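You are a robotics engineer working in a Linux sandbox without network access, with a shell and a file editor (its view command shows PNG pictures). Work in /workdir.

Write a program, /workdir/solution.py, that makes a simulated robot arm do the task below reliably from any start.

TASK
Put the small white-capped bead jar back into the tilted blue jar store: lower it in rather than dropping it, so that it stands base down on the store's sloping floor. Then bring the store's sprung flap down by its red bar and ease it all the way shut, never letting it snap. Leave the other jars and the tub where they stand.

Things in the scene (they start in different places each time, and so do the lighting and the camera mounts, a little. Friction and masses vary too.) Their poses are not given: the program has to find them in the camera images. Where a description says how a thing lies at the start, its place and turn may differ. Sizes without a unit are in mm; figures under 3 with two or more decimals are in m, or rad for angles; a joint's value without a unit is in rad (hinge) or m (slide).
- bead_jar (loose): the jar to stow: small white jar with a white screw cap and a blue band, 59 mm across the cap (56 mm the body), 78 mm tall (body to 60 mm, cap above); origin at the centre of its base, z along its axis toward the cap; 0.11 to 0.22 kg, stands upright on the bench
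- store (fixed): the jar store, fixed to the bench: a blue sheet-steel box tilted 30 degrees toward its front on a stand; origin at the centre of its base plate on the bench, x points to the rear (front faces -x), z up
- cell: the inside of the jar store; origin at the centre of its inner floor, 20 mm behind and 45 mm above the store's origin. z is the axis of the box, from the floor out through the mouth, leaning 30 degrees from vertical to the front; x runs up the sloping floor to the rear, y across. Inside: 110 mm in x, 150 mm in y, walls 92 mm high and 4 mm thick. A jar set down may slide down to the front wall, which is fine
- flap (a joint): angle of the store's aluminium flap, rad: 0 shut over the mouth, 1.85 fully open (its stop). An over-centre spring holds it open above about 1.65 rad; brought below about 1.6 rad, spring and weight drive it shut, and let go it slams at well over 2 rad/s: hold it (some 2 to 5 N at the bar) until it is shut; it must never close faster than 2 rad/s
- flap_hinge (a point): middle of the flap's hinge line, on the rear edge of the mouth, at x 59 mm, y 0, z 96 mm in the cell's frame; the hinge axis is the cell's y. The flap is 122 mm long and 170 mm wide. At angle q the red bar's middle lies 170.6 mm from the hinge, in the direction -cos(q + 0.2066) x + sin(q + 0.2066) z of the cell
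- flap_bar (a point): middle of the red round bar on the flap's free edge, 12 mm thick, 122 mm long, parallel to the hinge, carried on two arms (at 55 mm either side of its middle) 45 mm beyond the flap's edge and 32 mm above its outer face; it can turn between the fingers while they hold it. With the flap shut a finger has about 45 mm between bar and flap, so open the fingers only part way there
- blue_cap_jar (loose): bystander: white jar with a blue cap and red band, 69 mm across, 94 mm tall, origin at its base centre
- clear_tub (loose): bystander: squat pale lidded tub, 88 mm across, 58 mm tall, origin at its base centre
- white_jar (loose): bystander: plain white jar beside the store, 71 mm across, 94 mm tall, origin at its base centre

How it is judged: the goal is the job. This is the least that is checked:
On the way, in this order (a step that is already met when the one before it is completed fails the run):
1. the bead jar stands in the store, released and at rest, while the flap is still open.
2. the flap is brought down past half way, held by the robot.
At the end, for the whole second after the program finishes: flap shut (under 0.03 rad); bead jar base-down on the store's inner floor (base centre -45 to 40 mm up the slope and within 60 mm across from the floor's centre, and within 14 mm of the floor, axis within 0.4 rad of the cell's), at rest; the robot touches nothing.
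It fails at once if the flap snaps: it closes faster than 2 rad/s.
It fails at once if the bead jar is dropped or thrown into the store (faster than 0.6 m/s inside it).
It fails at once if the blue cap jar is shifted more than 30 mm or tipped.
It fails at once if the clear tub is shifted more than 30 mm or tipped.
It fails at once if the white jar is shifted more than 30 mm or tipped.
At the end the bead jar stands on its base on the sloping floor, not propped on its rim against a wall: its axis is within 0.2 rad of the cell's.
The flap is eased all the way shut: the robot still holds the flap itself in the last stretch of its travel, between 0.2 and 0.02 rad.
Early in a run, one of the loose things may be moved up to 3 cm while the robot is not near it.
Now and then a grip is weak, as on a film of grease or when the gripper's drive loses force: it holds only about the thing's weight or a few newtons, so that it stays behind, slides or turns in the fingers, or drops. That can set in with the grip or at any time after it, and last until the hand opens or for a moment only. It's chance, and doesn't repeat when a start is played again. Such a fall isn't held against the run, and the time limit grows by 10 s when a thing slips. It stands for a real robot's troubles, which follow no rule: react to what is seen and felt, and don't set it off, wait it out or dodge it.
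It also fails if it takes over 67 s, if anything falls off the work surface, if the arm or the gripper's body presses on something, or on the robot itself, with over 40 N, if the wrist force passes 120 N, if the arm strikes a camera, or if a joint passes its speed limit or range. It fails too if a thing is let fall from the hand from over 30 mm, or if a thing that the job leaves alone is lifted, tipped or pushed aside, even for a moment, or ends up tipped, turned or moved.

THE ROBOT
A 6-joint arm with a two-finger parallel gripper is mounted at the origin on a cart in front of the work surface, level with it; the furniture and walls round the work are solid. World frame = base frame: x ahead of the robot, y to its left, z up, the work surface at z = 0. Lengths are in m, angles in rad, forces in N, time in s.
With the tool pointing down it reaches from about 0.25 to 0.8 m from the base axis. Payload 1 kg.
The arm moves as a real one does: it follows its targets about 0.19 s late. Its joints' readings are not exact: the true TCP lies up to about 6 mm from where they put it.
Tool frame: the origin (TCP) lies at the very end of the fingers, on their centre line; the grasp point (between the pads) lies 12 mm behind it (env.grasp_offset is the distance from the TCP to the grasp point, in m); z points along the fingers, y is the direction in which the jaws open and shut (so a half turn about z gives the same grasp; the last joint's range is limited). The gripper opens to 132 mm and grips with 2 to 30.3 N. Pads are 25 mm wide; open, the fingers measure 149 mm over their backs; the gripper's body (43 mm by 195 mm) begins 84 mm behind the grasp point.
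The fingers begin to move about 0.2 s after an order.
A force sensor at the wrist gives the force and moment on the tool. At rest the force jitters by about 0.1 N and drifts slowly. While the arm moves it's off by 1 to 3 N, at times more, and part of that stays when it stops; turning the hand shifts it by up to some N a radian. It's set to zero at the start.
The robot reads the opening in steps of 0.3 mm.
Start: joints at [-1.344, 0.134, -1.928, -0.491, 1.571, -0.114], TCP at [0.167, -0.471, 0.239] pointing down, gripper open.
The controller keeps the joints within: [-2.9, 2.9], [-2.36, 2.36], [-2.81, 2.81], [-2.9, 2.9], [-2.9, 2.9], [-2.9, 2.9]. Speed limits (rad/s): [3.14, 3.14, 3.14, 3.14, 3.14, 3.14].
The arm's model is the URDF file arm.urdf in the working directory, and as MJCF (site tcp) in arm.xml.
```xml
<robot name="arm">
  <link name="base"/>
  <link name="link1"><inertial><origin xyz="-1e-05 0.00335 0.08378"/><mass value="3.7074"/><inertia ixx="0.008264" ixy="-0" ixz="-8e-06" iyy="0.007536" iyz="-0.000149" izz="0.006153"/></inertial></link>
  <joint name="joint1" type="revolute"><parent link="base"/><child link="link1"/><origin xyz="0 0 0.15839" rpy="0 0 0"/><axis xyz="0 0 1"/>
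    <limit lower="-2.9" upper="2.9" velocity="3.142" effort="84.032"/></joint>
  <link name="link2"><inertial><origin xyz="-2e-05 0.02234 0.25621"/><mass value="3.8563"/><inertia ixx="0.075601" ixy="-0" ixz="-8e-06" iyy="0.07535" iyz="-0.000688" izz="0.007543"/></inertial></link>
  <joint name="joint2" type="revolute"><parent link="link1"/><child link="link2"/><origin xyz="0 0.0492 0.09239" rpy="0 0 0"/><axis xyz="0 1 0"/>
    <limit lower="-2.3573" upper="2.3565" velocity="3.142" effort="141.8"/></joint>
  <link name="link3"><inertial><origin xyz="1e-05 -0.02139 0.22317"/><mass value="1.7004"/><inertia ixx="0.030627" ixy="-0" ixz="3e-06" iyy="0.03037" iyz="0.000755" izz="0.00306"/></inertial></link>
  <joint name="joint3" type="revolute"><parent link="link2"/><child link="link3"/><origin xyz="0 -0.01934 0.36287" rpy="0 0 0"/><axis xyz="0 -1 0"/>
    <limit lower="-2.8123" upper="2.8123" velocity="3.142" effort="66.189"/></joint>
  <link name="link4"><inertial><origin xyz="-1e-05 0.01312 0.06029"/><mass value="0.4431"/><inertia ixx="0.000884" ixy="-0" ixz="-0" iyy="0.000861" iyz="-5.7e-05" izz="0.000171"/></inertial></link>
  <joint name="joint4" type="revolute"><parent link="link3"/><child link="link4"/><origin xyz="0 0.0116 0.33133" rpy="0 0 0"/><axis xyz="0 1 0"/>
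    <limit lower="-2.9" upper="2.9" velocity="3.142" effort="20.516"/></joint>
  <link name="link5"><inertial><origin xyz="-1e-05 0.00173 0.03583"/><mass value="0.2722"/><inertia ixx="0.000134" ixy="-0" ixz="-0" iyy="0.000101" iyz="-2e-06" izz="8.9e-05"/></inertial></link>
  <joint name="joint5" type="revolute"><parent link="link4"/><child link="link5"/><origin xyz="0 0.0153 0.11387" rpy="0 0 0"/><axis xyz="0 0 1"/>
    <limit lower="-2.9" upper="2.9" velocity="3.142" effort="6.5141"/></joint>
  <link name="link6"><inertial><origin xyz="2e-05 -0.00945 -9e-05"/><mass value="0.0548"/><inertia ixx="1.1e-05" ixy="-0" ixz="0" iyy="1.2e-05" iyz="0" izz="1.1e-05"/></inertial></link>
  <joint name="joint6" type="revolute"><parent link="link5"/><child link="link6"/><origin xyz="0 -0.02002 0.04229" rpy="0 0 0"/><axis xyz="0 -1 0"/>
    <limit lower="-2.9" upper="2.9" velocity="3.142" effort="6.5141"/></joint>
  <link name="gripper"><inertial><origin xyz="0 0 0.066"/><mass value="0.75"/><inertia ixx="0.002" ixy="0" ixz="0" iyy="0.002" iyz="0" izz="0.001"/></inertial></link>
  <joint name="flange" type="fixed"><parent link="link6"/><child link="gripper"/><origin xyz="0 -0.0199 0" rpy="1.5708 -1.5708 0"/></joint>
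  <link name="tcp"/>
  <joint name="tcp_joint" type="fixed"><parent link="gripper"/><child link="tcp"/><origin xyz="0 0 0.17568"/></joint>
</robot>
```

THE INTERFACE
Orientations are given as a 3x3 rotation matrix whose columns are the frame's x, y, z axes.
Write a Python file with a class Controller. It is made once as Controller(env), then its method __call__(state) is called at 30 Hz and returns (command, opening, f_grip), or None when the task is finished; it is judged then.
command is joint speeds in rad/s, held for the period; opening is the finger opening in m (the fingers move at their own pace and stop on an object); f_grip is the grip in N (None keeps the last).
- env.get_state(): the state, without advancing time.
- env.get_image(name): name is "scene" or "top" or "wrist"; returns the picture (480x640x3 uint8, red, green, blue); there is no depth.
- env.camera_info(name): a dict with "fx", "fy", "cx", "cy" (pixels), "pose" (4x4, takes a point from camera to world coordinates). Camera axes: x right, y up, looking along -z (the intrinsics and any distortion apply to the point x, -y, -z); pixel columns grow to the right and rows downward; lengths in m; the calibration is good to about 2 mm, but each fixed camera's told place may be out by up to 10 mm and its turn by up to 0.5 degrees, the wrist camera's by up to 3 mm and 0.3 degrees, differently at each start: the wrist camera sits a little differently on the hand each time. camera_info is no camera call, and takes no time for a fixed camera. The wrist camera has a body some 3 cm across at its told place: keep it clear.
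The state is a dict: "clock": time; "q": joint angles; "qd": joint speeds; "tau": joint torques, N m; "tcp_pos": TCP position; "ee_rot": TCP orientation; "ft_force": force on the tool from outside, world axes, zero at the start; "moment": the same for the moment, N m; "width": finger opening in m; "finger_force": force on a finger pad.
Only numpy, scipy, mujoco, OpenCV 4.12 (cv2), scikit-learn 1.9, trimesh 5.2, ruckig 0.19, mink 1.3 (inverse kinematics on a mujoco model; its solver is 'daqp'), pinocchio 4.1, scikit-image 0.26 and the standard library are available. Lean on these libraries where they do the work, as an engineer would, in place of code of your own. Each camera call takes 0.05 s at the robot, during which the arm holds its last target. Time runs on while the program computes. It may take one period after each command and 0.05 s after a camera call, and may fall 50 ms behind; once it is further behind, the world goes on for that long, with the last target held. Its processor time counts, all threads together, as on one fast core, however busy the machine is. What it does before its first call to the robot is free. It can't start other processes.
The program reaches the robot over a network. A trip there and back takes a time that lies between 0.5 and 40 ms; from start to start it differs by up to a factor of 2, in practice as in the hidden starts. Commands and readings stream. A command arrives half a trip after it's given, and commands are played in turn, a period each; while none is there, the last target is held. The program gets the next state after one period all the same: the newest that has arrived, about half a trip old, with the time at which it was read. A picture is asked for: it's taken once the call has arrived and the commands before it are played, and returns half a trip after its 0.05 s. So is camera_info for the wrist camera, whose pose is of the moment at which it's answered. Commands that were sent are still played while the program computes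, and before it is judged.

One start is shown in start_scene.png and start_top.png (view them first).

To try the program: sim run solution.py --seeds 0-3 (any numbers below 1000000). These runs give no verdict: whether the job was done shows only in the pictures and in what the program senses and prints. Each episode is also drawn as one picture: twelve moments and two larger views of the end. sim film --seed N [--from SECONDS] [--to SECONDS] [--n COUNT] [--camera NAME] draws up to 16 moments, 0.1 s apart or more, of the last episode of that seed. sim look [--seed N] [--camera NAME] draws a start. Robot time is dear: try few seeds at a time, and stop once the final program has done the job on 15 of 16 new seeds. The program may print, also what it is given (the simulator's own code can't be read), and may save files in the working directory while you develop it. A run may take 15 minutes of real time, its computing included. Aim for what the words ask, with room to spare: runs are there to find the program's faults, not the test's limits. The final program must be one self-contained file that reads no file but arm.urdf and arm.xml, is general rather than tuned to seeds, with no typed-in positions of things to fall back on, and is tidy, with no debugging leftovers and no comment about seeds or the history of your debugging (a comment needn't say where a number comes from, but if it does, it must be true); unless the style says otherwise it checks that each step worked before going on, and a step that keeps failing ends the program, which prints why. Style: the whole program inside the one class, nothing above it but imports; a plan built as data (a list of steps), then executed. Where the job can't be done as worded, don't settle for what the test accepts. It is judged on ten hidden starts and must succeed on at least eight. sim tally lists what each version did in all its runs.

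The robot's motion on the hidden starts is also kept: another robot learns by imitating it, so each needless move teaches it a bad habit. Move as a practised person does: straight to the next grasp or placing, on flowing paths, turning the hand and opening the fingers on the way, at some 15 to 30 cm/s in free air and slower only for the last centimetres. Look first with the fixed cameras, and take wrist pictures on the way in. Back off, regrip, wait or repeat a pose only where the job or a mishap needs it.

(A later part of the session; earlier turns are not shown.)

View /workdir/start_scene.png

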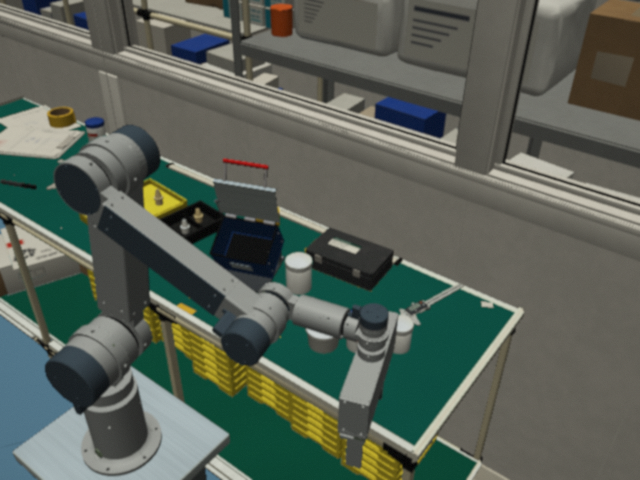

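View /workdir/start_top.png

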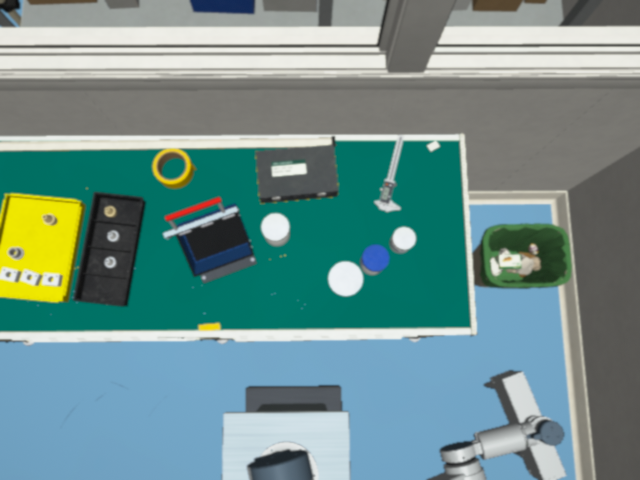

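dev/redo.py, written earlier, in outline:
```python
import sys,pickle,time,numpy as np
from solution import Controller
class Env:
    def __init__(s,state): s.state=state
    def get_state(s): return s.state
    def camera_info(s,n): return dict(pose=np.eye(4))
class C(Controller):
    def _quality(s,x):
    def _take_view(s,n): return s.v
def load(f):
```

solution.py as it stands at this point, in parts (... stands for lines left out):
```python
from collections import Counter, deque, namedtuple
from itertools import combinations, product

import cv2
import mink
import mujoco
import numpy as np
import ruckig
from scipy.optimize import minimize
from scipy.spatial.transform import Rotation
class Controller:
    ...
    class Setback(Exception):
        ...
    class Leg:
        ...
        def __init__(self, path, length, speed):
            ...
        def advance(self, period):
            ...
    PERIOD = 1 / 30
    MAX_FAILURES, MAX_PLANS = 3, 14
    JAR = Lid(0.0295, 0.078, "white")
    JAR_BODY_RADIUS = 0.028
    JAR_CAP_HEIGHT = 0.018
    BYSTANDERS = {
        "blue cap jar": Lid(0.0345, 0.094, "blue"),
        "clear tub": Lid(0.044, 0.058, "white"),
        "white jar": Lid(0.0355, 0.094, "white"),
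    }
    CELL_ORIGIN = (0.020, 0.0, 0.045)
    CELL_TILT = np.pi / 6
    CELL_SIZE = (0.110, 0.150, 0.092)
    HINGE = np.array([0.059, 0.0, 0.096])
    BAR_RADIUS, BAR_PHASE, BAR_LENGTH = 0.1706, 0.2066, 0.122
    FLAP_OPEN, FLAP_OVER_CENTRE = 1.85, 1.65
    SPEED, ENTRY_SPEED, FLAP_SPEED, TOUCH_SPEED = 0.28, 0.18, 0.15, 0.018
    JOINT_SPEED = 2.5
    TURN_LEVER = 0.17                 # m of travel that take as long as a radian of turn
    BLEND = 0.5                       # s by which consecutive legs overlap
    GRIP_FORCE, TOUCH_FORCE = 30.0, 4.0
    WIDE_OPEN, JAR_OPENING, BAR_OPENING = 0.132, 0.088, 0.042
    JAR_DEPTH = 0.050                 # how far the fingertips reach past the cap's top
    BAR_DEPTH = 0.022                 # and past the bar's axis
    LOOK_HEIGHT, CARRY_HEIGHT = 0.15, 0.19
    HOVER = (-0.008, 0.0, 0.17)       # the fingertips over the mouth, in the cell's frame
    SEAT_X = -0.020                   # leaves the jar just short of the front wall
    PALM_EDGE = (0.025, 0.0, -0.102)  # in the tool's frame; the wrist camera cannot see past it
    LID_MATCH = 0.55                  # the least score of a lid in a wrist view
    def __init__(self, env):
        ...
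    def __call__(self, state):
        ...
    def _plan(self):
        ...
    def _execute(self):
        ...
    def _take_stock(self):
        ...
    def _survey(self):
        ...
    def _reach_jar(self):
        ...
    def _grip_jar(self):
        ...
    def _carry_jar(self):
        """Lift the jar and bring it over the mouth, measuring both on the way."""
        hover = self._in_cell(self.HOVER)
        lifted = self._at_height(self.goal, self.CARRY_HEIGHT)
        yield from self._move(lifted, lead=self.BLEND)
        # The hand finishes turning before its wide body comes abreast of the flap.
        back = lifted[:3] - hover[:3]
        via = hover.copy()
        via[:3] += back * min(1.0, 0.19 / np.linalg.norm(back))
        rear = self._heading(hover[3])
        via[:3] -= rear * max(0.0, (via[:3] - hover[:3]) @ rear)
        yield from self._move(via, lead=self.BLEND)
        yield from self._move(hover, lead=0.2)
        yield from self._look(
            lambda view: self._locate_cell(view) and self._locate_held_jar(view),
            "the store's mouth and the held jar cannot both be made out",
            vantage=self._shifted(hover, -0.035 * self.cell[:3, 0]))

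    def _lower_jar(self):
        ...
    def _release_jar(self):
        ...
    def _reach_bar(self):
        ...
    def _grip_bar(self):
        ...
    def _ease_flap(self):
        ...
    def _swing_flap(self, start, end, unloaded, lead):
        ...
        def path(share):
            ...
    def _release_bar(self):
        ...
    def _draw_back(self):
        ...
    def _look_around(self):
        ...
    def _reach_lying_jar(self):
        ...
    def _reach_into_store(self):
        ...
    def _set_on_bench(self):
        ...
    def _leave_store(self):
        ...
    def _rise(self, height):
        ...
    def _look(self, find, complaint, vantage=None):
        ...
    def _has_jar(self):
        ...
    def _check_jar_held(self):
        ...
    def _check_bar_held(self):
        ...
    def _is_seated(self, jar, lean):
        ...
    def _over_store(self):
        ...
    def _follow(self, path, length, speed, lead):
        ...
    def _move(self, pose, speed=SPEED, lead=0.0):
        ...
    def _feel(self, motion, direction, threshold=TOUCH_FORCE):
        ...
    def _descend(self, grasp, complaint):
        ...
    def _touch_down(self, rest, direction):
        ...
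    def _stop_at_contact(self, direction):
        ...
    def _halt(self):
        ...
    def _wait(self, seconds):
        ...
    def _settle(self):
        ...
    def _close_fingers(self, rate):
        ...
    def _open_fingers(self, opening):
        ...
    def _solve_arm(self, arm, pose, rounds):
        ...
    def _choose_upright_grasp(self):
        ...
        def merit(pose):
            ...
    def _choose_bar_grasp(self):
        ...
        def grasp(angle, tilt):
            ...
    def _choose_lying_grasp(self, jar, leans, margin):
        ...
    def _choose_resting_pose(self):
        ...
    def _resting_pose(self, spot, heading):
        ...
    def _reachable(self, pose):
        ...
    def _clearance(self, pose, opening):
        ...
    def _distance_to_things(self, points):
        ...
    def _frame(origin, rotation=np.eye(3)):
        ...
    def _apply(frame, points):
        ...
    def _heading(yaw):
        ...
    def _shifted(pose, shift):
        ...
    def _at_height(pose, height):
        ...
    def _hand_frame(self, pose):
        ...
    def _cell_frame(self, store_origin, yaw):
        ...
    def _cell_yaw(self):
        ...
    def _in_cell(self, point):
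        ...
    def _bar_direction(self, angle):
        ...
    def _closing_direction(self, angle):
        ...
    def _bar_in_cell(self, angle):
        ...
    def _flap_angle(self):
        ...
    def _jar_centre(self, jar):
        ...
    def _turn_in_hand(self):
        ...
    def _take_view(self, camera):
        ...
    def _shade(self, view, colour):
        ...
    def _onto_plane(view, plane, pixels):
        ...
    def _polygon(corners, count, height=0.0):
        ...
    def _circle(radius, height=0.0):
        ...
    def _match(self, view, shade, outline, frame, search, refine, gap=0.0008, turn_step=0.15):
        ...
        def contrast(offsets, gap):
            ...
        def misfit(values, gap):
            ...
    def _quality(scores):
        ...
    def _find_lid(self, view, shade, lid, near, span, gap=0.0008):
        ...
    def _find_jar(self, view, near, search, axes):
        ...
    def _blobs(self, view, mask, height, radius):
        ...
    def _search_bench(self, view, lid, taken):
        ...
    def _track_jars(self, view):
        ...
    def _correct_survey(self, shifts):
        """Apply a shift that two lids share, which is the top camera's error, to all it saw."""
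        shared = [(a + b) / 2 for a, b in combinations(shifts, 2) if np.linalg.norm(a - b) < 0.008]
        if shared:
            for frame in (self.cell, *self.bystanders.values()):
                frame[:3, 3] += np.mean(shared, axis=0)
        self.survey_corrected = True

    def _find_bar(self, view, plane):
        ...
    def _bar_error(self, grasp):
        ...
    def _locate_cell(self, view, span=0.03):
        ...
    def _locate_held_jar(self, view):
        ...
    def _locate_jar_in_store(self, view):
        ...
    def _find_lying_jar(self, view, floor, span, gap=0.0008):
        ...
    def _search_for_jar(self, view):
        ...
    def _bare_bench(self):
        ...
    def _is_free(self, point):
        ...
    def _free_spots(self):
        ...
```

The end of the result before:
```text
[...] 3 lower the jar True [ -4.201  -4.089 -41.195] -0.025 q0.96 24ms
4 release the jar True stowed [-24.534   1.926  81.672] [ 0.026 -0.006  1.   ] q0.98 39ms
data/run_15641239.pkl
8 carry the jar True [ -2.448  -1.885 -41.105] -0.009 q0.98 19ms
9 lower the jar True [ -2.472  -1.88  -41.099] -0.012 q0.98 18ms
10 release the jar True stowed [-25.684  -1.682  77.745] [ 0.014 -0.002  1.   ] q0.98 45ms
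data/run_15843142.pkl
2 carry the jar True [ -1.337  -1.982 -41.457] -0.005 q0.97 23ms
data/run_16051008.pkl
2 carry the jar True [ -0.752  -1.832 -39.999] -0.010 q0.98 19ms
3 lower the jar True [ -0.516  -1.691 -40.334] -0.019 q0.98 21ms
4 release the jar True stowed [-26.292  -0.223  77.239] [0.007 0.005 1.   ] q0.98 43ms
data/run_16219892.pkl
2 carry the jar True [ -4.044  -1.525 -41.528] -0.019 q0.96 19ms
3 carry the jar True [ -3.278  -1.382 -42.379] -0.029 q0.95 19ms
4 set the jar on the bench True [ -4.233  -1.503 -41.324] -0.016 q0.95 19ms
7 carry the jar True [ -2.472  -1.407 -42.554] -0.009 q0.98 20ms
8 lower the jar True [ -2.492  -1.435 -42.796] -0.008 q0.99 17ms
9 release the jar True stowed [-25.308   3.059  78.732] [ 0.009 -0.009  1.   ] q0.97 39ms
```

```bash
cd /workdir && OMP_NUM_THREADS=1 python - <<'E'
import sys; sys.path.insert(0,'dev')
from redo import *
class C2(C):
    def _find_jar(s,*a):
        r=super()._find_jar(*a); print('    findjar q %.2f'%s.q, r is not None); return r
d=pickle.load(open('data/run_15287861.pkl','rb')); c=C2(Env(d['log'][0]))
for i,p in enumerate(d['pics']):
    if p['name']=='wrist' and p['tag']=='look around':
        setpic(c,p); print(i,p['tag'],c._locate_jar_in_store(c.v),'%.2f'%c.q)
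E
awk 'length>100' solution.py; cat solution.py dev/wrap.py > dev/t.py; sim run dev/t.py --seeds 2012-2012
```

```text
    findjar q 0.19 False
    findjar q 0.03 False
3 look around False 0.20
    findjar q 0.21 False
    findjar q 0.03 False
5 look around False 0.20
    findjar q 0.20 False
    findjar q 0.04 False
6 look around False 0.20
    findjar q 0.20 False
    findjar q 0.06 False
8 look around False 0.20
    findjar q 0.20 False
    findjar q 0.03 False
9 look around False 0.20
    findjar q 0.21 False
    findjar q 0.02 False
11 look around False 0.20
    findjar q 0.20 False
    findjar q 0.05 False
12 look around False 0.21
    findjar q 0.20 False
    findjar q 0.04 False
14 look around False 0.20
seed 2012: ran (18.62 s)
  peaks (forces smoothed over 0.04 s; joint_speed as a share of its limit): {'wrist_N': 25.14, 'joint_speed': 0.54}
  printed:
    The jar stands in the store and the flap is shut.
    0.00 survey the bench
    0.00 reach for the jar
    3.24 grip the jar
    3.67 carry the jar
       cell False [0.557 0.237 0.045] yaw 0.47 shift [0. 0. 0.] dyaw 0.000 score 0.49
       cell True [0.549 0.236 0.042] yaw 0.47 shift [-7.6 -0.9 -3.3] dyaw 0.003 score 0.95
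       held True [ -4.3  -1.5 -41.3] turn -0.02
    7.09 lower the jar
       held True [ -4.4  -1.5 -41.3] turn -0.02
    9.11 release the jar
       cell True [0.547 0.235 0.045] yaw 0.47 shift [-2.7 -1.4  3.4] dyaw 0.003 score 0.86
       instore True stowed cap [-25.1  -1.3  78.9] lean 0.013
    10.13 reach for the bar
       bar err [ 4.7 -4.8  0. ]
    12.28 grip the bar
    12.88 ease the flap shut
    16.01 let go of the bar
       shut at 0.015 tilt 0.60
       bar err [ 4.9 -0.7  0. ]
    data/run_16369932.pkl
seed 2012 drawn, picture: /workdir/pics/film_62_2012.png
1 run
```

```bash
cd /workdir && cat dev/view.py; OMP_NUM_THREADS=1 python dev/redo.py data/run_*.pkl 2>&1 | grep -E 'cell|pkl' | awk '{print}' | cut -c1-100 | grep -E 'pkl|False| 0\.[0-7][0-9] [0-9]+ms'
```

```text
import sys,pickle,cv2,numpy as np
sys.path.insert(0,'dev')
from mont import mont,lab
d=pickle.load(open(sys.argv[1],'rb'));a,b=(int(sys.argv[2]),int(sys.argv[3])) if len(sys.argv)>3 else (0,99)
out=[]
for p in d['pics'][a:b]:
    im=lab(p)
    for f,sc,pts in p['fits']:
        if sc<0.25 or (p['name']=='top' and sc<0.5): continue
        w=(pts@f[:3,:3].T+f[:3,3])@p['P'][:,:3].T+p['P'][:,3];uv=w[:,:2]/w[:,2:]
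        for u in uv: cv2.circle(im,(int(round(u[0])),int(round(u[1]))),1,(0,0,255),-1)
        cv2.putText(im,'%.2f'%sc,tuple(uv.mean(0).astype(int).tolist()),0,.5,(255,0,255),2)
    out.append(im)
mont(out,4 if len(out)>6 else 3,sc=.75 if len(out)>6 else 1)
data/run_14786906.pkl
data/run_14807772.pkl
data/run_14970747.pkl
data/run_14974275.pkl
data/run_14995309.pkl
data/run_14996597.pkl
data/run_15127276.pkl
data/run_15127337.pkl
data/run_15127998.pkl
data/run_15129129.pkl
data/run_15227398.pkl
data/run_15260090.pkl
data/run_15287861.pkl
2       cell True [599.648 206.725  37.921] 0.312 0.79 20ms
data/run_15302675.pkl
data/run_15508505.pkl
data/run_15525279.pkl
2       cell True [599.986 207.098  38.479] 0.316 0.58 19ms
data/run_15544160.pkl
2       cell True [573.976 225.251  41.433] 0.405 0.76 18ms
data/run_15594098.pkl
data/run_15594400.pkl
data/run_15610374.pkl
2       cell True [601.008 244.667  40.459] 0.323 0.67 19ms
data/run_15641239.pkl
data/run_15843142.pkl
data/run_16051008.pkl
2       cell True [593.319 211.375  38.398] 0.348 0.66 18ms
data/run_16219892.pkl
2       cell True [549.152 236.804  43.459] 0.471 0.57 19ms
7       cell True [551.299 240.06   39.02 ] 0.481 0.67 20ms
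data/run_16369932.pkl
2       cell False [547.028 230.886  45.   ] 0.470 0.48 20ms
```

```bash
cd /workdir && cat dev/mont.py; python dev/view.py data/run_16369932.pkl 2 5; ls -t pics *.png dev/*.png 2>/dev/null | head
```

```text
import sys,pickle,cv2,numpy as np
def mont(ims,cols=3,out='m.png',sc=1):
    ims=[cv2.resize(i,None,fx=sc,fy=sc,interpolation=cv2.INTER_AREA) for i in ims]
    while len(ims)%cols: ims.append(ims[0]*0)
    cv2.imwrite(out,np.vstack([np.hstack(ims[i:i+cols]) for i in range(0,len(ims),cols)]))
def lab(p):
    i=p['im'][...,::-1].copy(); cv2.putText(i,f"{p['name']} {p.get('tag','')} {p['t1']:.2f}",(5,20),0,.6,(0,255,255),2); return i
if __name__=='__main__':
    d=pickle.load(open(sys.argv[1],'rb')); a,b=int(sys.argv[2]),int(sys.argv[3])
    mont([lab(p) for p in d['pics'][a:b]],out=sys.argv[4] if len(sys.argv)>4 else 'm.png')
m.png
m2.png
start_scene.png
start_top.png

pics:
film_62_2012.png
film_61_2012.png
part_21_2015.png
part_20_2012.png
```

View /workdir/m.png

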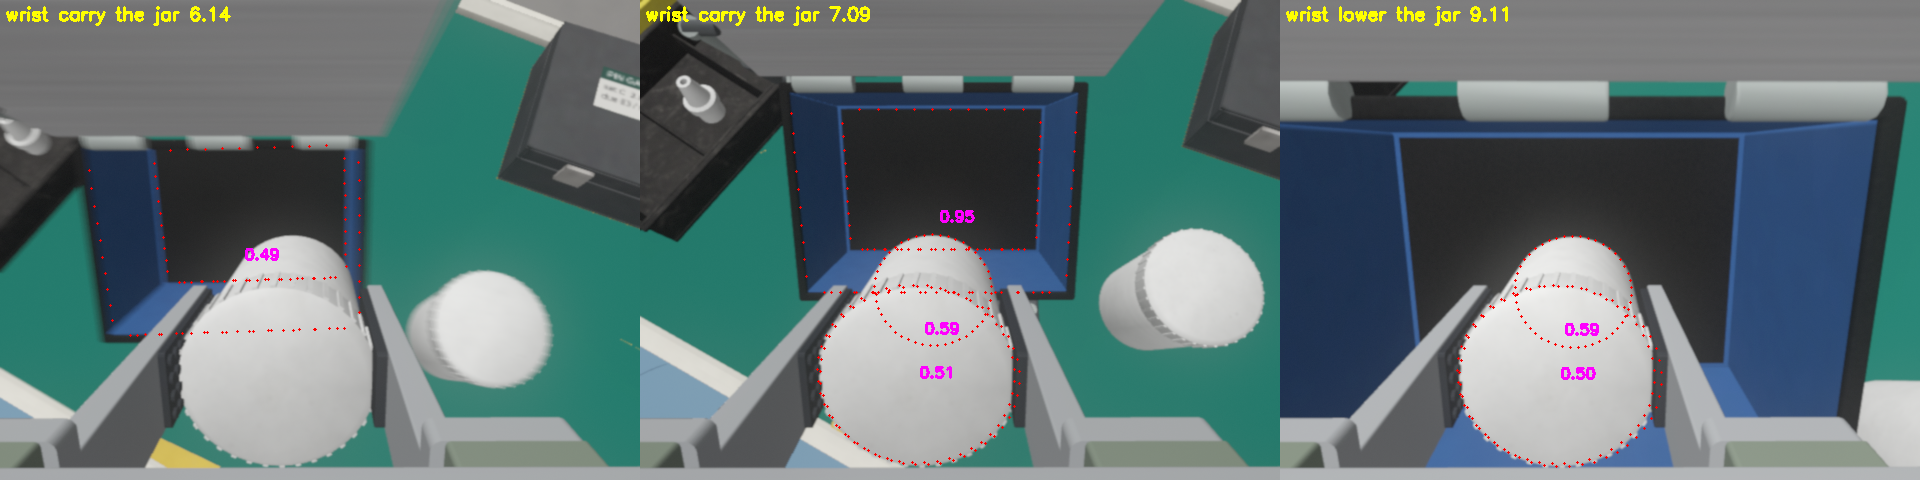

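```bash
cd /workdir && cat > dev/cellq.py <<'E'
import sys; sys.path.insert(0,'dev')
from redo import *
class C2(C):
    def _match(s,view,shade,outline,*a,**k):
        r=super()._match(view,shade,outline,*a,**k); s.sc=r[1]; s.fit=r[0]; return r
for f in sys.argv[1:]:
    d=pickle.load(open(f,'rb')); c=C2(Env(d['log'][0]))
    P=d['pics']
    for i,p in enumerate(P):
        if p['tag']=='carry the jar' and p['name']=='wrist':
            rel=[q for q in P[i:] if q['tag']=='release the jar']
            if not rel: continue
            setpic(c,rel[0]); c.cell=c.cell.copy(); c._locate_cell(c.v,0.015); ref=c.cell.copy()
            setpic(c,p); c.cell=c.cell.copy(); c._locate_cell(c.v)
            M=p['P']@ref; eye=np.linalg.solve(M[:,:3],-M[:,3])
            s=c.sc; parts=np.split(s,[10,20,30,45,55,65,75,85])
            print(f[-12:-4],i,'q%.2f'%c.q,'err',(1000*(c.fit[:3,3]-ref[:3,3])@ref[:3,:3]).round(1),'eye',(1000*eye).round(0),' '.join('%.1f/%d'%(np.nansum(x),np.isfinite(x).sum()) for x in parts))
E
OMP_NUM_THREADS=1 python dev/cellq.py data/run_15[1-9]*.pkl data/run_16*.pkl
```

```text
15127276 2 q0.96 err [0.2 0.3 0.9] eye [ 30. -70. 350.] 9.3/10 5.8/6 8.7/9 7.7/8 9.6/10 5.8/6 9.6/10 9.6/10 8.7/9
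15127337 2 q0.95 err [ 0.8  0.3 -1.7] eye [ 27. -67. 350.] 9.3/10 5.7/6 8.6/9 7.6/8 9.5/10 5.7/6 9.5/10 9.5/10 8.6/9
15127998 2 q0.95 err [ 1.2  0.8 -3.5] eye [ 21. -65. 356.] 8.7/10 5.7/6 9.5/10 8.6/9 9.6/10 9.6/10 9.6/10 9.6/10 14.4/15
15129129 2 q0.95 err [-0.5 -1.5  1.5] eye [ 37. -71. 347.] 9.3/10 3.8/4 6.7/7 6.7/7 8.6/9 4.8/5 9.6/10 9.5/10 7.6/8
15227398 4 q0.93 err [ 0.5 -0.8 -2.7] eye [ 47. -71. 337.] 8.9/10 2.8/3 6.7/7 4.7/5 8.6/9 5.6/6 9.3/10 9.5/10 8.4/9
15302675 2 q0.93 err [ 0.7  0.6 -1.2] eye [ 45. -68. 339.] 9.2/10 2.9/3 6.7/7 3.9/4 8.7/9 4.8/5 9.6/10 9.6/10 6.7/7
15508505 8 q0.96 err [ 0.5  0.4 -0.8] eye [ 44. -71. 343.] 9.6/10 2.9/3 6.7/7 4.8/5 8.7/9 4.8/5 9.6/10 9.6/10 7.7/8
15525279 2 q0.58 err [ 1.4  0.7 -3.1] eye [ 63. -72. 329.] 5.4/10 2.9/3 3.7/4 3.8/4 2.5/7 3.8/4 9.5/10 -0.0/3 6.7/7
15544160 2 q0.76 err [ 0.3  0.8 -1.4] eye [ 54. -68. 334.] 9.2/10 1.9/2 4.8/5 2.9/3 6.7/7 3.9/4 9.6/10 5.8/6 5.8/6
15610374 2 q0.67 err [ 1.   1.7 -4.3] eye [ 56. -69. 331.] 4.9/10 1.9/2 5.6/6 2.9/4 1.0/8 3.8/4 9.5/10 9.6/10 5.7/6
15641239 8 q0.91 err [0.5 0.  1.8] eye [ 50. -75. 343.] 9.6/10 2.9/3 5.5/6 4.8/5 7.6/8 4.8/5 9.5/10 9.6/10 6.6/7
16051008 2 q0.66 err [0.4 0.4 0.7] eye [ 55. -80. 338.] 8.8/10 2.9/3 -0.0/4 4.8/5 -0.0/6 4.7/5 9.5/10 6.7/7 6.6/7
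16219892 2 q0.56 err [ 1.3  2.3 -3.5] eye [ 58. -75. 326.] 4.8/10 3.0/4 -1.8/4 3.8/4 3.2/6 4.8/5 9.5/10 3.8/4 6.7/7
16219892 3 q0.93 err [ 0.8 -0.1 -2. ] eye [ 32. -13. 323.] 9.2/10 1.0/1 9.6/10 2.4/3 9.5/10 4.8/5 9.6/10 9.6/10 6.7/7
16219892 7 q0.56 err [ 1.6  4.9 -3.2] eye [ 30. -68. 338.] 7.5/10 5.7/6 -3.2/8 8.6/9 9.4/10 2.5/6 0.1/10 9.6/10 4.4/10
16369932 2 q0.49 err [ 1.9  3.4 -7.9] eye [ 62. -51. 323.] 5.0/10 1.0/1 5.7/8 1.0/1 7.4/9 1.9/2 7.8/10 0.0/4 2.9/3
16369932 3 q0.95 err [ 0.9  0.  -4.5] eye [ 32. -14. 320.] 9.2/10 1.0/1 9.6/10 2.6/3 9.5/10 4.8/5 9.6/10 9.6/10 7.6/8
```

```bash
cd /workdir && python - <<'E'
s=open('solution.py').read()
old="""        # The hand finishes turning before its wide body comes abreast of the flap.
        back = lifted[:3] - hover[:3]
        via = hover.copy()
        via[:3] += back * min(1.0, 0.19 / np.linalg.norm(back))
        rear = self._heading(hover[3])
        via[:3] -= rear * max(0.0, (via[:3] - hover[:3]) @ rear)
"""
new="""        # The hand finishes turning before its wide body comes abreast of the flap, and
        # curves in from the front, from where the camera sees all four walls.
        back = lifted[:3] - hover[:3]
        back *= min(1.0, 0.19 / np.linalg.norm(back))
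        rear = self._heading(hover[3])
        via = self._shifted(hover, back - rear * max(0.0, back @ rear + 0.06))
"""
assert old in s
open('solution.py','w').write(s.replace(old,new))
E
OMP_NUM_THREADS=1 python - <<'E'
import sys; sys.path.insert(0,'dev')
from redo import *
import mink, itertools
d,c=load('data/run_16369932.pkl')
for x,y,yaw in itertools.product((0.50,0.53,0.62),(0.19,0.26),(0.25,0.55)):
    c.cell=c._cell_frame(np.array([x,y,0]),yaw); hover=c._in_cell(c.HOVER); rear=c._heading(yaw); side=np.array([rear[1],-rear[0],0])
    out=[]
    for pose in (hover,c._shifted(hover,0.19*side-0.06*rear),c._shifted(hover,0.06*side-0.06*rear)):
        b=np.arctan2(pose[1],pose[0]); arm=mink.Configuration(c.model,np.clip(np.r_[b,0.6,-1.9,-1.0,np.pi/2,b-pose[3]],-2.3,2.3)); c._solve_arm(arm,pose,15); out.append(arm.q.round(2))
    print(x,y,yaw,*out)
E
cat solution.py dev/wrap.py > dev/t.py; sim run dev/t.py --seeds 2012-2012; sim run dev/t.py --seeds 1011-1011
```

```text
0.5 0.19 0.25 [ 0.26  0.25 -2.5  -1.7   1.57  0.01] [-0.35  0.11 -2.62 -1.61  1.86 -0.53] [ 0.06  0.12 -2.69 -1.75  1.67 -0.17]
0.5 0.19 0.55 [ 0.11  0.22 -2.49 -1.63  1.78 -0.39] [-0.38  0.22 -2.36 -1.34  1.98 -0.86] [-0.13  0.11 -2.6  -1.56  1.89 -0.61]
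0.5 0.26 0.25 [ 0.44  0.3  -2.39 -1.64  1.48  0.16] [-0.13  0.14 -2.63 -1.69  1.76 -0.33] [ 0.29  0.17 -2.62 -1.74  1.55  0.03]
0.5 0.26 0.55 [ 0.3   0.29 -2.41 -1.64  1.7  -0.22] [-0.21  0.24 -2.39 -1.45  1.92 -0.69] [ 0.08  0.18 -2.56 -1.64  1.8  -0.41]
0.53 0.19 0.25 [ 0.24  0.3  -2.41 -1.66  1.58 -0.01] [-0.32  0.18 -2.53 -1.59  1.84 -0.5 ] [ 0.05  0.17 -2.61 -1.73  1.67 -0.17]
0.53 0.19 0.55 [ 0.1   0.28 -2.41 -1.59  1.79 -0.39] [-0.36  0.29 -2.27 -1.33  1.98 -0.83] [-0.12  0.18 -2.51 -1.54  1.89 -0.6 ]
0.53 0.26 0.25 [ 0.41  0.35 -2.31 -1.61  1.49  0.14] [-0.12  0.21 -2.54 -1.67  1.75 -0.32] [ 0.26  0.22 -2.54 -1.71  1.56  0.01]
0.53 0.26 0.55 [ 0.28  0.34 -2.33 -1.6   1.71 -0.24] [-0.2   0.3  -2.3  -1.43  1.92 -0.68] [ 0.07  0.23 -2.47 -1.61  1.8  -0.42]
0.62 0.19 0.25 [ 0.19  0.44 -2.14 -1.54  1.6  -0.05] [-0.25  0.36 -2.25 -1.51  1.81 -0.44] [ 0.04  0.33 -2.34 -1.61  1.68 -0.18]
0.62 0.19 0.55 [ 0.08  0.43 -2.13 -1.46  1.8  -0.41] [-0.3   0.47 -1.98 -1.25  1.95 -0.77] [-0.1   0.36 -2.23 -1.45  1.88 -0.58]
0.62 0.26 0.25 [ 0.34  0.49 -2.06 -1.5   1.53  0.07] [-0.09  0.37 -2.26 -1.56  1.74 -0.3 ] [ 0.21  0.37 -2.28 -1.6   1.59 -0.04]
0.62 0.26 0.55 [ 0.23  0.48 -2.06 -1.47  1.73 -0.28] [-0.16  0.47 -2.01 -1.32  1.9  -0.64] [ 0.06  0.39 -2.2  -1.49  1.81 -0.43]
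seed 2012: ran (17.27 s)
  peaks (forces smoothed over 0.04 s; joint_speed as a share of its limit): {'wrist_N': 25.81, 'joint_speed': 0.53}
  printed:
    The jar stands in the store and the flap is shut.
    0.00 survey the bench
    0.00 reach for the jar
    3.24 grip the jar
    3.67 carry the jar
       cell True [0.55  0.241 0.037] yaw 0.47 shift [-6.8  3.6 -8.4] dyaw 0.005 score 0.67
       held True [ -3.8  -1.4 -41.9] turn -0.02
    6.17 lower the jar
       held True [ -3.7  -1.6 -41.9] turn -0.02
    7.76 release the jar
       cell True [0.547 0.235 0.045] yaw 0.47 shift [-3.3 -6.   8.5] dyaw 0.002 score 0.86
       instore True stowed cap [-24.9   2.7  79.6] lean 0.015
    8.78 reach for the bar
       bar err [ 4.6 -4.7 -0. ]
    10.92 grip the bar
    11.52 ease the flap shut
    14.65 let go of the bar
       shut at 0.015 tilt 0.60
       bar err [ 4.6 -0.8  0. ]
    data/run_16467890.pkl
seed 2012 drawn, picture: /workdir/pics/film_63_2012.png
1 run
seed 1011: ran (17.53 s)
  peaks (forces smoothed over 0.04 s; joint_speed as a share of its limit): {'wrist_N': 25.63, 'joint_speed': 0.53}
  printed:
    The jar stands in the store and the flap is shut.
    0.00 survey the bench
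    0.00 reach for the jar
    3.27 grip the jar
    3.71 carry the jar
       cell True [0.593 0.211 0.039] yaw 0.34 shift [-3.7  2.6 -6.3] dyaw 0.003 score 0.77
       held True [ -0.6  -1.7 -40.4] turn -0.01
    6.28 lower the jar
       held True [ -0.5  -1.7 -40.4] turn -0.02
    8.09 release the jar
       cell True [0.594 0.211 0.037] yaw 0.35 shift [ 0.4  0.1 -1.4] dyaw 0.002 score 0.83
       instore True stowed cap [-26.2  -0.3  77.8] lean 0.008
    9.11 reach for the bar
       bar err [ 1.9 -4.3  0. ]
    11.25 grip the bar
    11.85 ease the flap shut
    14.92 let go of the bar
       shut at 0.007 tilt 0.60
       bar err [ 2.8 -1.6  0. ]
    data/run_16481066.pkl
seed 1011 drawn, picture: /workdir/pics/film_64_1011.png
1 run
```

```bash
cd /workdir && OMP_NUM_THREADS=1 python dev/cellq.py data/run_16467890.pkl data/run_16481066.pkl; python dev/view.py data/run_16467890.pkl 2 3; cp m.png a.png; python dev/view.py data/run_16481066.pkl 2 3; python -c "
import cv2,numpy as np
a=cv2.imread('a.png')[:,:640];b=cv2.imread('m.png')[:,:640];cv2.imwrite('m.png',cv2.resize(np.hstack([a,b]),None,fx=1.5,fy=1.5))"; rm a.png
```

View /workdir/m.png

```text
16467890 2 q0.67 err [  0.7   3.8 -10.2] eye [ 55. -47. 326.] 5.4/10 0.2/1 2.6/8 0.7/2 9.4/10 2.8/3 9.5/10 9.6/10 4.8/5
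16481066 2 q0.77 err [0.3 0.1 1.4] eye [ 52. -52. 337.] 8.7/10 0.9/1 5.6/8 1.9/2 8.7/9 2.8/3 9.5/10 9.6/10 3.8/4
```

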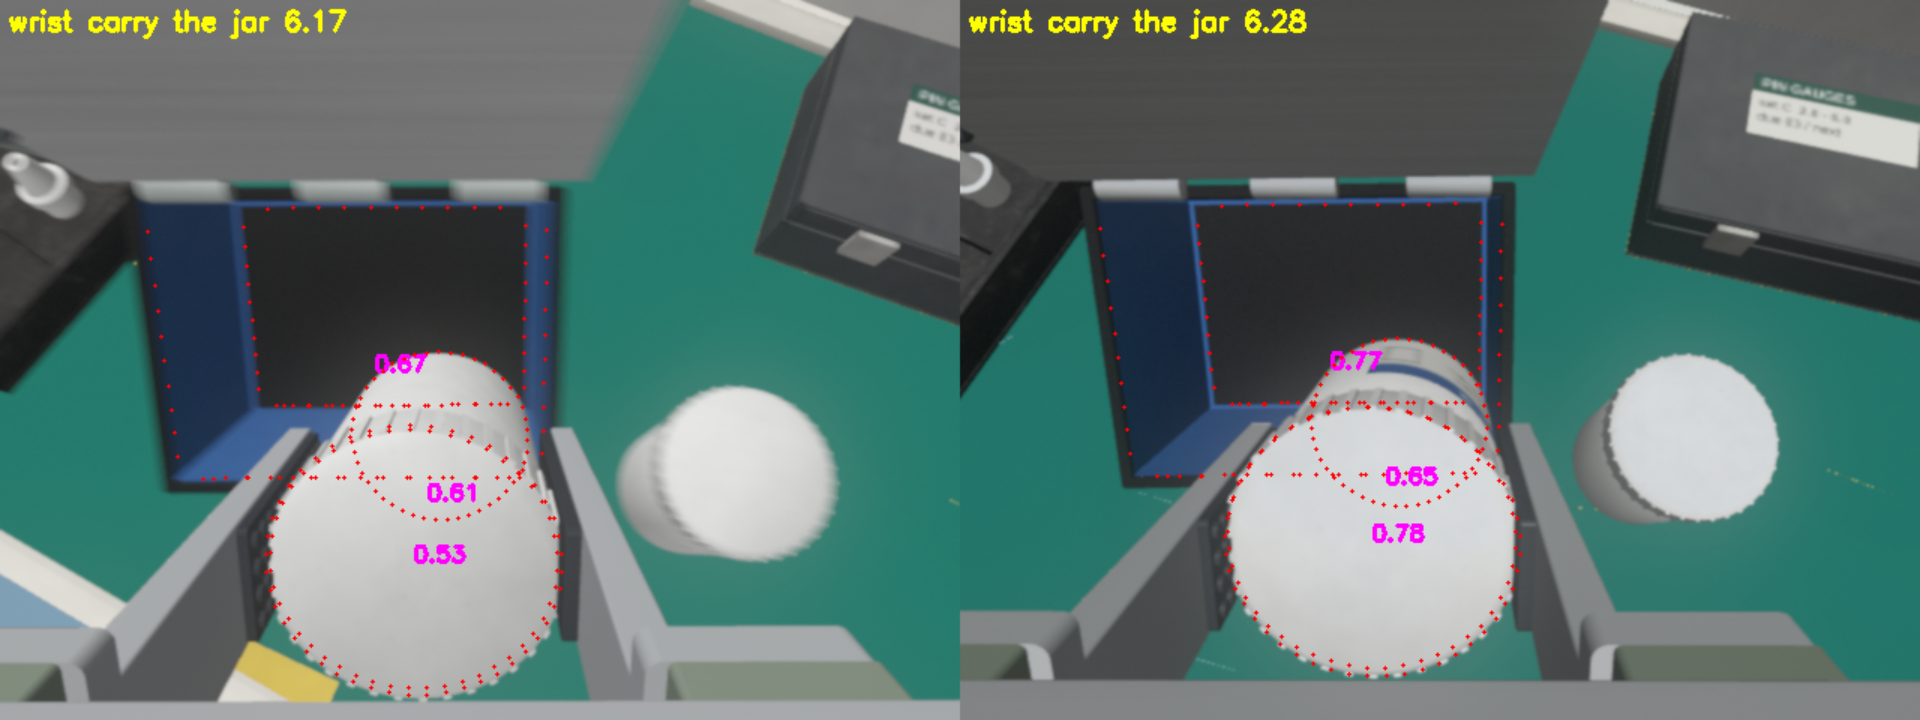

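```bash
cd /workdir && awk 'length>100' solution.py; python - <<'E'
import re,ast
s=open('solution.py').read(); t=ast.parse(s)
print([type(n).__name__ for n in t.body])
names=set(re.findall(r'def (\w+)',s))|set(re.findall(r'\b[A-Z][A-Z_]{2,}\b',s))|set(re.findall(r'self\.(\w+)',s))|{'Counter','deque','combinations','product','minimize'}
print([n for n in names if len(re.findall(r'\b'+n+r'\b',s))<2])
E
grep -n -i -E 'seed|debug|todo|pickle|open\(' solution.py; sim run solution.py --seeds 3000-3007
```

```text
['ImportFrom', 'ImportFrom', 'Import', 'Import', 'Import', 'Import', 'Import', 'ImportFrom', 'ImportFrom', 'ClassDef']
['INTER_LINEAR', '__call__', 'ZYZ']
630:        seed = np.r_[bearing, 0.6, -1.9, -1.0, np.pi / 2, bearing - pose[3] - pose[5]]
631:        arm = mink.Configuration(self.model, np.clip(seed, -2.3, 2.3))
seed 3000: ran (17.22 s)
  peaks (forces smoothed over 0.04 s; joint_speed as a share of its limit): {'wrist_N': 26.42, 'joint_speed': 0.54}
  printed:
    The jar stands in the store and the flap is shut.
seed 3001: ran (17.25 s)
  peaks (forces smoothed over 0.04 s; joint_speed as a share of its limit): {'wrist_N': 26.71, 'joint_speed': 0.56}
  printed:
    The jar stands in the store and the flap is shut.
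seed 3002: ran (17.45 s)
  peaks (forces smoothed over 0.04 s; joint_speed as a share of its limit): {'wrist_N': 22.47, 'joint_speed': 0.55}
  printed:
    The jar stands in the store and the flap is shut.
seed 3003: ran (16.93 s)
  peaks (forces smoothed over 0.04 s; joint_speed as a share of its limit): {'wrist_N': 27.62, 'joint_speed': 0.56}
  printed:
    The jar stands in the store and the flap is shut.
seed 3004: ran (17.08 s)
  peaks (forces smoothed over 0.04 s; joint_speed as a share of its limit): {'wrist_N': 22.97, 'joint_speed': 0.54}
  printed:
    The jar stands in the store and the flap is shut.
seed 3005: ran (17.17 s)
  peaks (forces smoothed over 0.04 s; joint_speed as a share of its limit): {'wrist_N': 24.09, 'joint_speed': 0.56}
  printed:
    The jar stands in the store and the flap is shut.
seed 3006: ran (17.44 s)
  peaks (forces smoothed over 0.04 s; joint_speed as a share of its limit): {'wrist_N': 23.87, 'joint_speed': 0.53}
  printed:
    The jar stands in the store and the flap is shut.
seed 3007: ran (17.04 s)
  peaks (forces smoothed over 0.04 s; joint_speed as a share of its limit): {'wrist_N': 24.44, 'joint_speed': 0.55}
  printed:
    The jar stands in the store and the flap is shut.
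seed 3000 drawn, picture: /workdir/pics/film_72_3000.png
seed 3001 drawn, picture: /workdir/pics/film_72_3001.png
seed 3002 drawn, picture: /workdir/pics/film_72_3002.png
seed 3003 drawn, picture: /workdir/pics/film_72_3003.png
seed 3004 drawn, picture: /workdir/pics/film_72_3004.png
seed 3005 drawn, picture: /workdir/pics/film_72_3005.png
seed 3006 drawn, picture: /workdir/pics/film_72_3006.png
seed 3007 drawn, picture: /workdir/pics/film_72_3007.png
8 run
```

```bash
cd /workdir && sim run solution.py --seeds 3008-3015 | grep -v drawn; sim tally solution.py | tail -20
```

View /workdir/pics/film_72_3003.png

```text
seed 3008: ran (17.57 s)
  peaks (forces smoothed over 0.04 s; joint_speed as a share of its limit): {'wrist_N': 25.75, 'joint_speed': 0.56}
  printed:
    The jar stands in the store and the flap is shut.
seed 3009: ran (16.77 s)
  peaks (forces smoothed over 0.04 s; joint_speed as a share of its limit): {'wrist_N': 23.13, 'joint_speed': 0.55}
  printed:
    The jar stands in the store and the flap is shut.
seed 3010: ran (17.27 s)
  peaks (forces smoothed over 0.04 s; joint_speed as a share of its limit): {'wrist_N': 23.13, 'joint_speed': 0.53}
  printed:
    The jar stands in the store and the flap is shut.
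seed 3011: ran (17.03 s)
  peaks (forces smoothed over 0.04 s; joint_speed as a share of its limit): {'wrist_N': 24.57, 'joint_speed': 0.54}
  printed:
    The jar stands in the store and the flap is shut.
seed 3012: ran (17.32 s)
  peaks (forces smoothed over 0.04 s; joint_speed as a share of its limit): {'wrist_N': 23.82, 'joint_speed': 0.55}
  printed:
    The jar stands in the store and the flap is shut.
seed 3013: ran (17.07 s)
  peaks (forces smoothed over 0.04 s; joint_speed as a share of its limit): {'wrist_N': 23.83, 'joint_speed': 0.51}
  printed:
    The jar stands in the store and the flap is shut.
seed 3014: ran (17.17 s)
  peaks (forces smoothed over 0.04 s; joint_speed as a share of its limit): {'wrist_N': 28.72, 'joint_speed': 0.53}
  printed:
    The jar stands in the store and the flap is shut.
seed 3015: ran (17.34 s)
  peaks (forces smoothed over 0.04 s; joint_speed as a share of its limit): {'wrist_N': 25.01, 'joint_speed': 0.55}
  printed:
    The jar stands in the store and the flap is shut.
8 run
versions 1-10: 20 runs
version 11, dev/iC.py: 1 runs, on seeds 11; peak wrist force 56 N, highest fall 37 mm, largest shift of a thing to be left alone 0 mm
version 12, dev/iD.py: 1 runs, on seeds 12; peak wrist force 37 N, highest fall 1 mm, largest shift of a thing to be left alone 0 mm
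version 13, dev/iC.py: 2 runs, on seeds 13-14; peak wrist force 59 N, highest fall 52 mm, largest shift of a thing to be left alone 0 mm
version 14, dev/iE.py: 1 runs, on seeds 15; peak wrist force 55 N, highest fall 1 mm, largest shift of a thing to be left alone 0 mm
version 15, dev/iF.py: 1 runs, on seeds 16; peak wrist force 34 N, highest fall 72 mm, largest shift of a thing to be left alone 0 mm
version 16, dev/iG.py: 1 runs, on seeds 17; peak wrist force 23 N, highest fall 11 mm, largest shift of a thing to be left alone 0 mm
version 17, solution.py: 16 runs, on seeds 1000-1015; peak wrist force 36 N, highest fall 1 mm, largest shift of a thing to be left alone 0 mm
version 18, dev/t.py: 2 runs, on seeds 1011,2012; peak wrist force 27 N, highest fall 1 mm, largest shift of a thing to be left alone 0 mm
version 19, solution.py: 16 runs, on seeds 2000-2015; peak wrist force 28 N, highest fall 1 mm, largest shift of a thing to be left alone 0 mm
version 20, dev/t.py: 1 runs, on seeds 2012; peak wrist force 25 N, highest fall 1 mm, largest shift of a thing to be left alone 0 mm
version 21, dev/t.py: 2 runs, on seeds 1011,2012; peak wrist force 26 N, highest fall 1 mm, largest shift of a thing to be left alone 0 mm
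version 22, solution.py as it stands: 16 runs, on seeds 3000-3015; peak wrist force 29 N, highest fall 1 mm, largest shift of a thing to be left alone 0 mm
```

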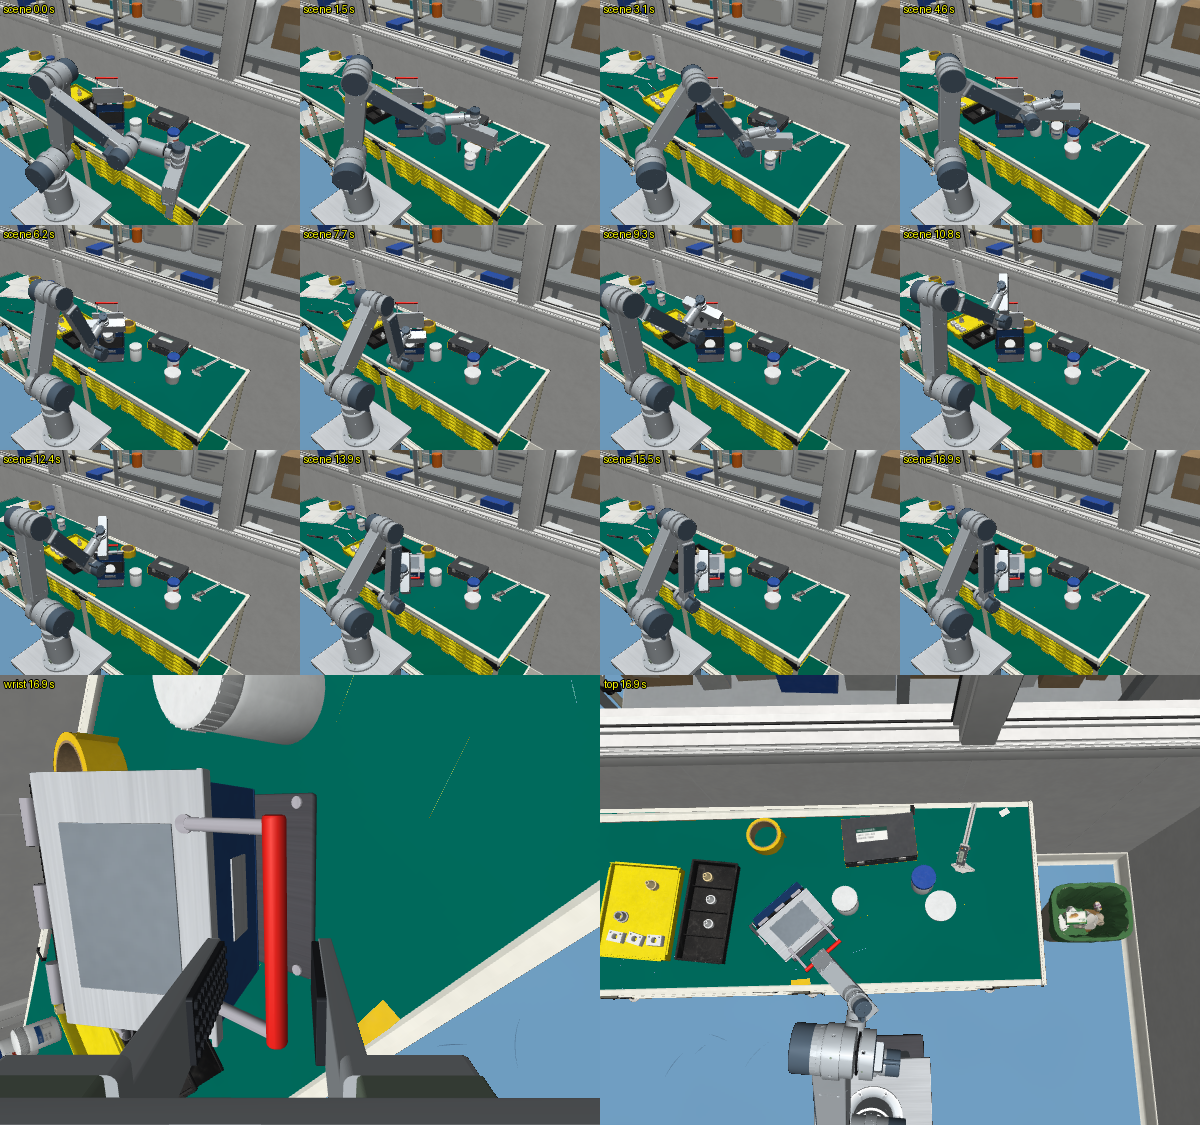

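```bash
cd /workdir && python - <<'E'
import cv2,glob,numpy as np
T=[]
for s in range(3000,3016):
    im=cv2.imread(sorted(glob.glob(f'pics/film_*_{s}.png'))[-1])
    a=cv2.resize(im[225+50:225+170,900+55:900+175],(225,225),interpolation=cv2.INTER_CUBIC)
    b=cv2.resize(im[675:,:600],(300,225),interpolation=cv2.INTER_AREA)
    t=np.hstack([a,b]); cv2.putText(t,str(s),(4,218),0,.6,(0,255,255),2); T.append(t)
cv2.imwrite('m.png',np.vstack([np.hstack(T[i:i+4]) for i in range(0,16,4)]))
E
```

View /workdir/m.png

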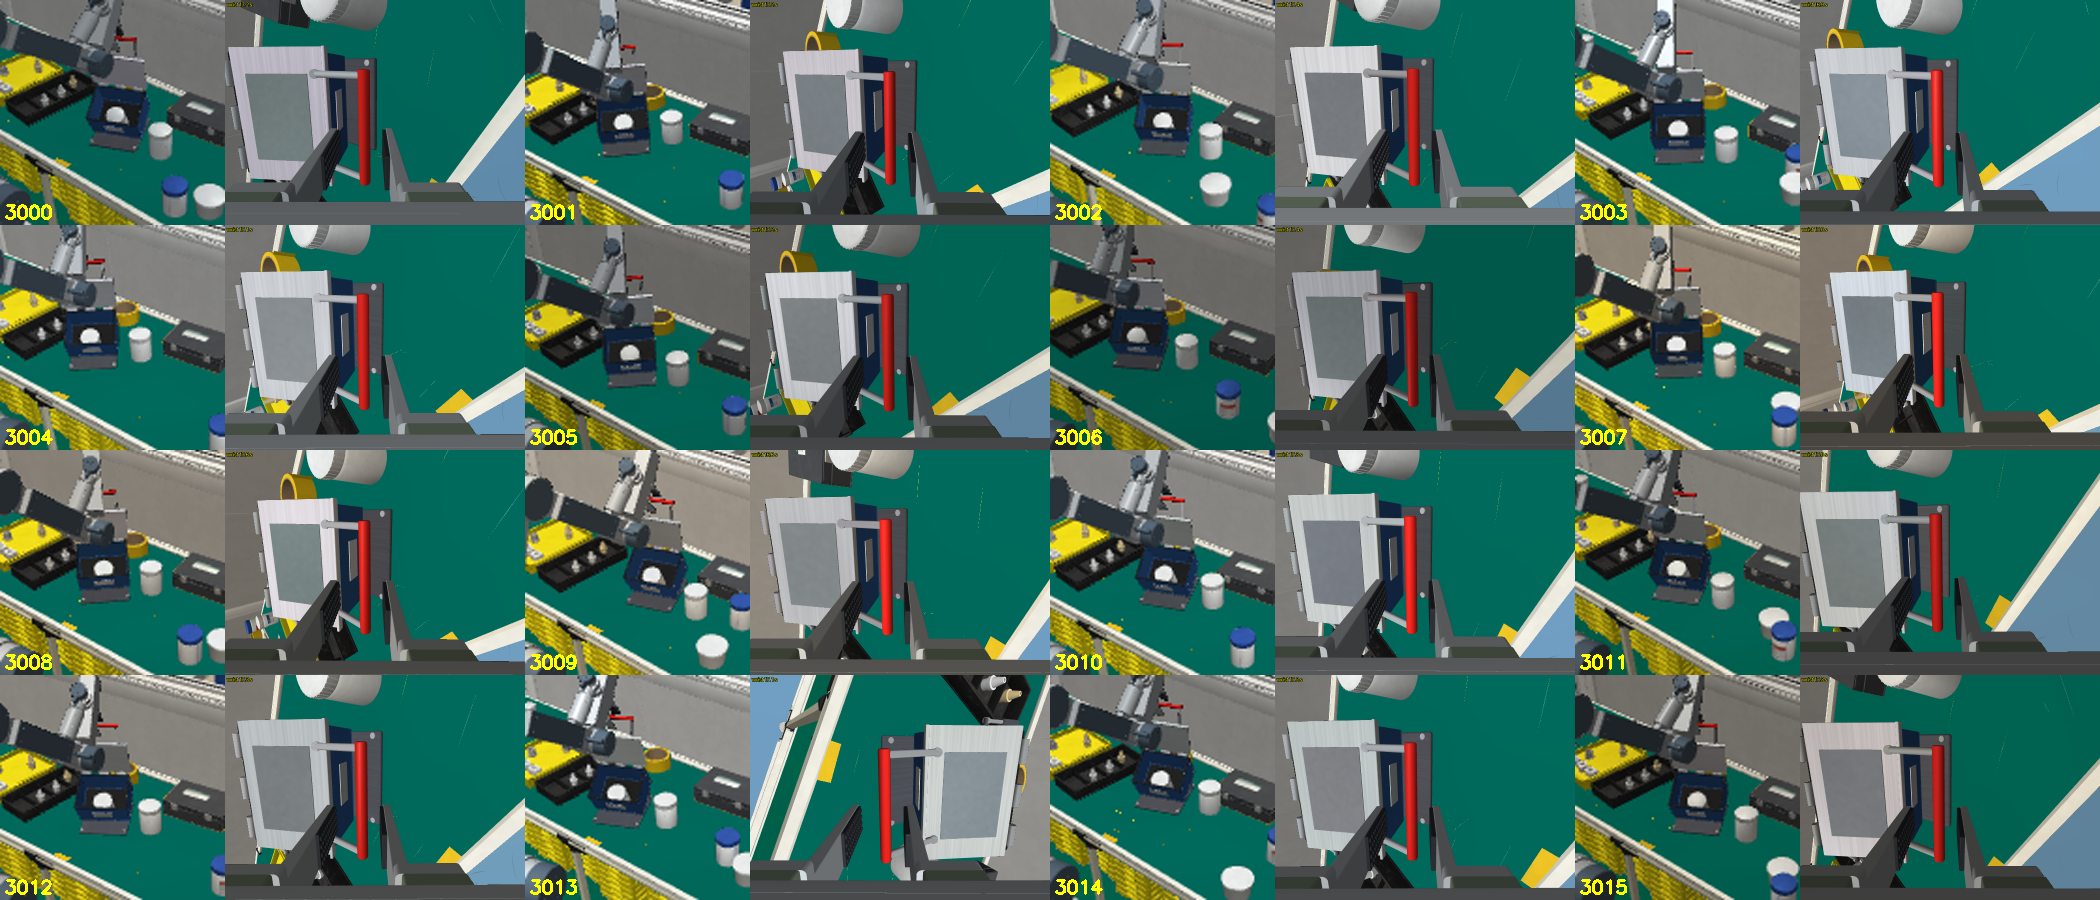

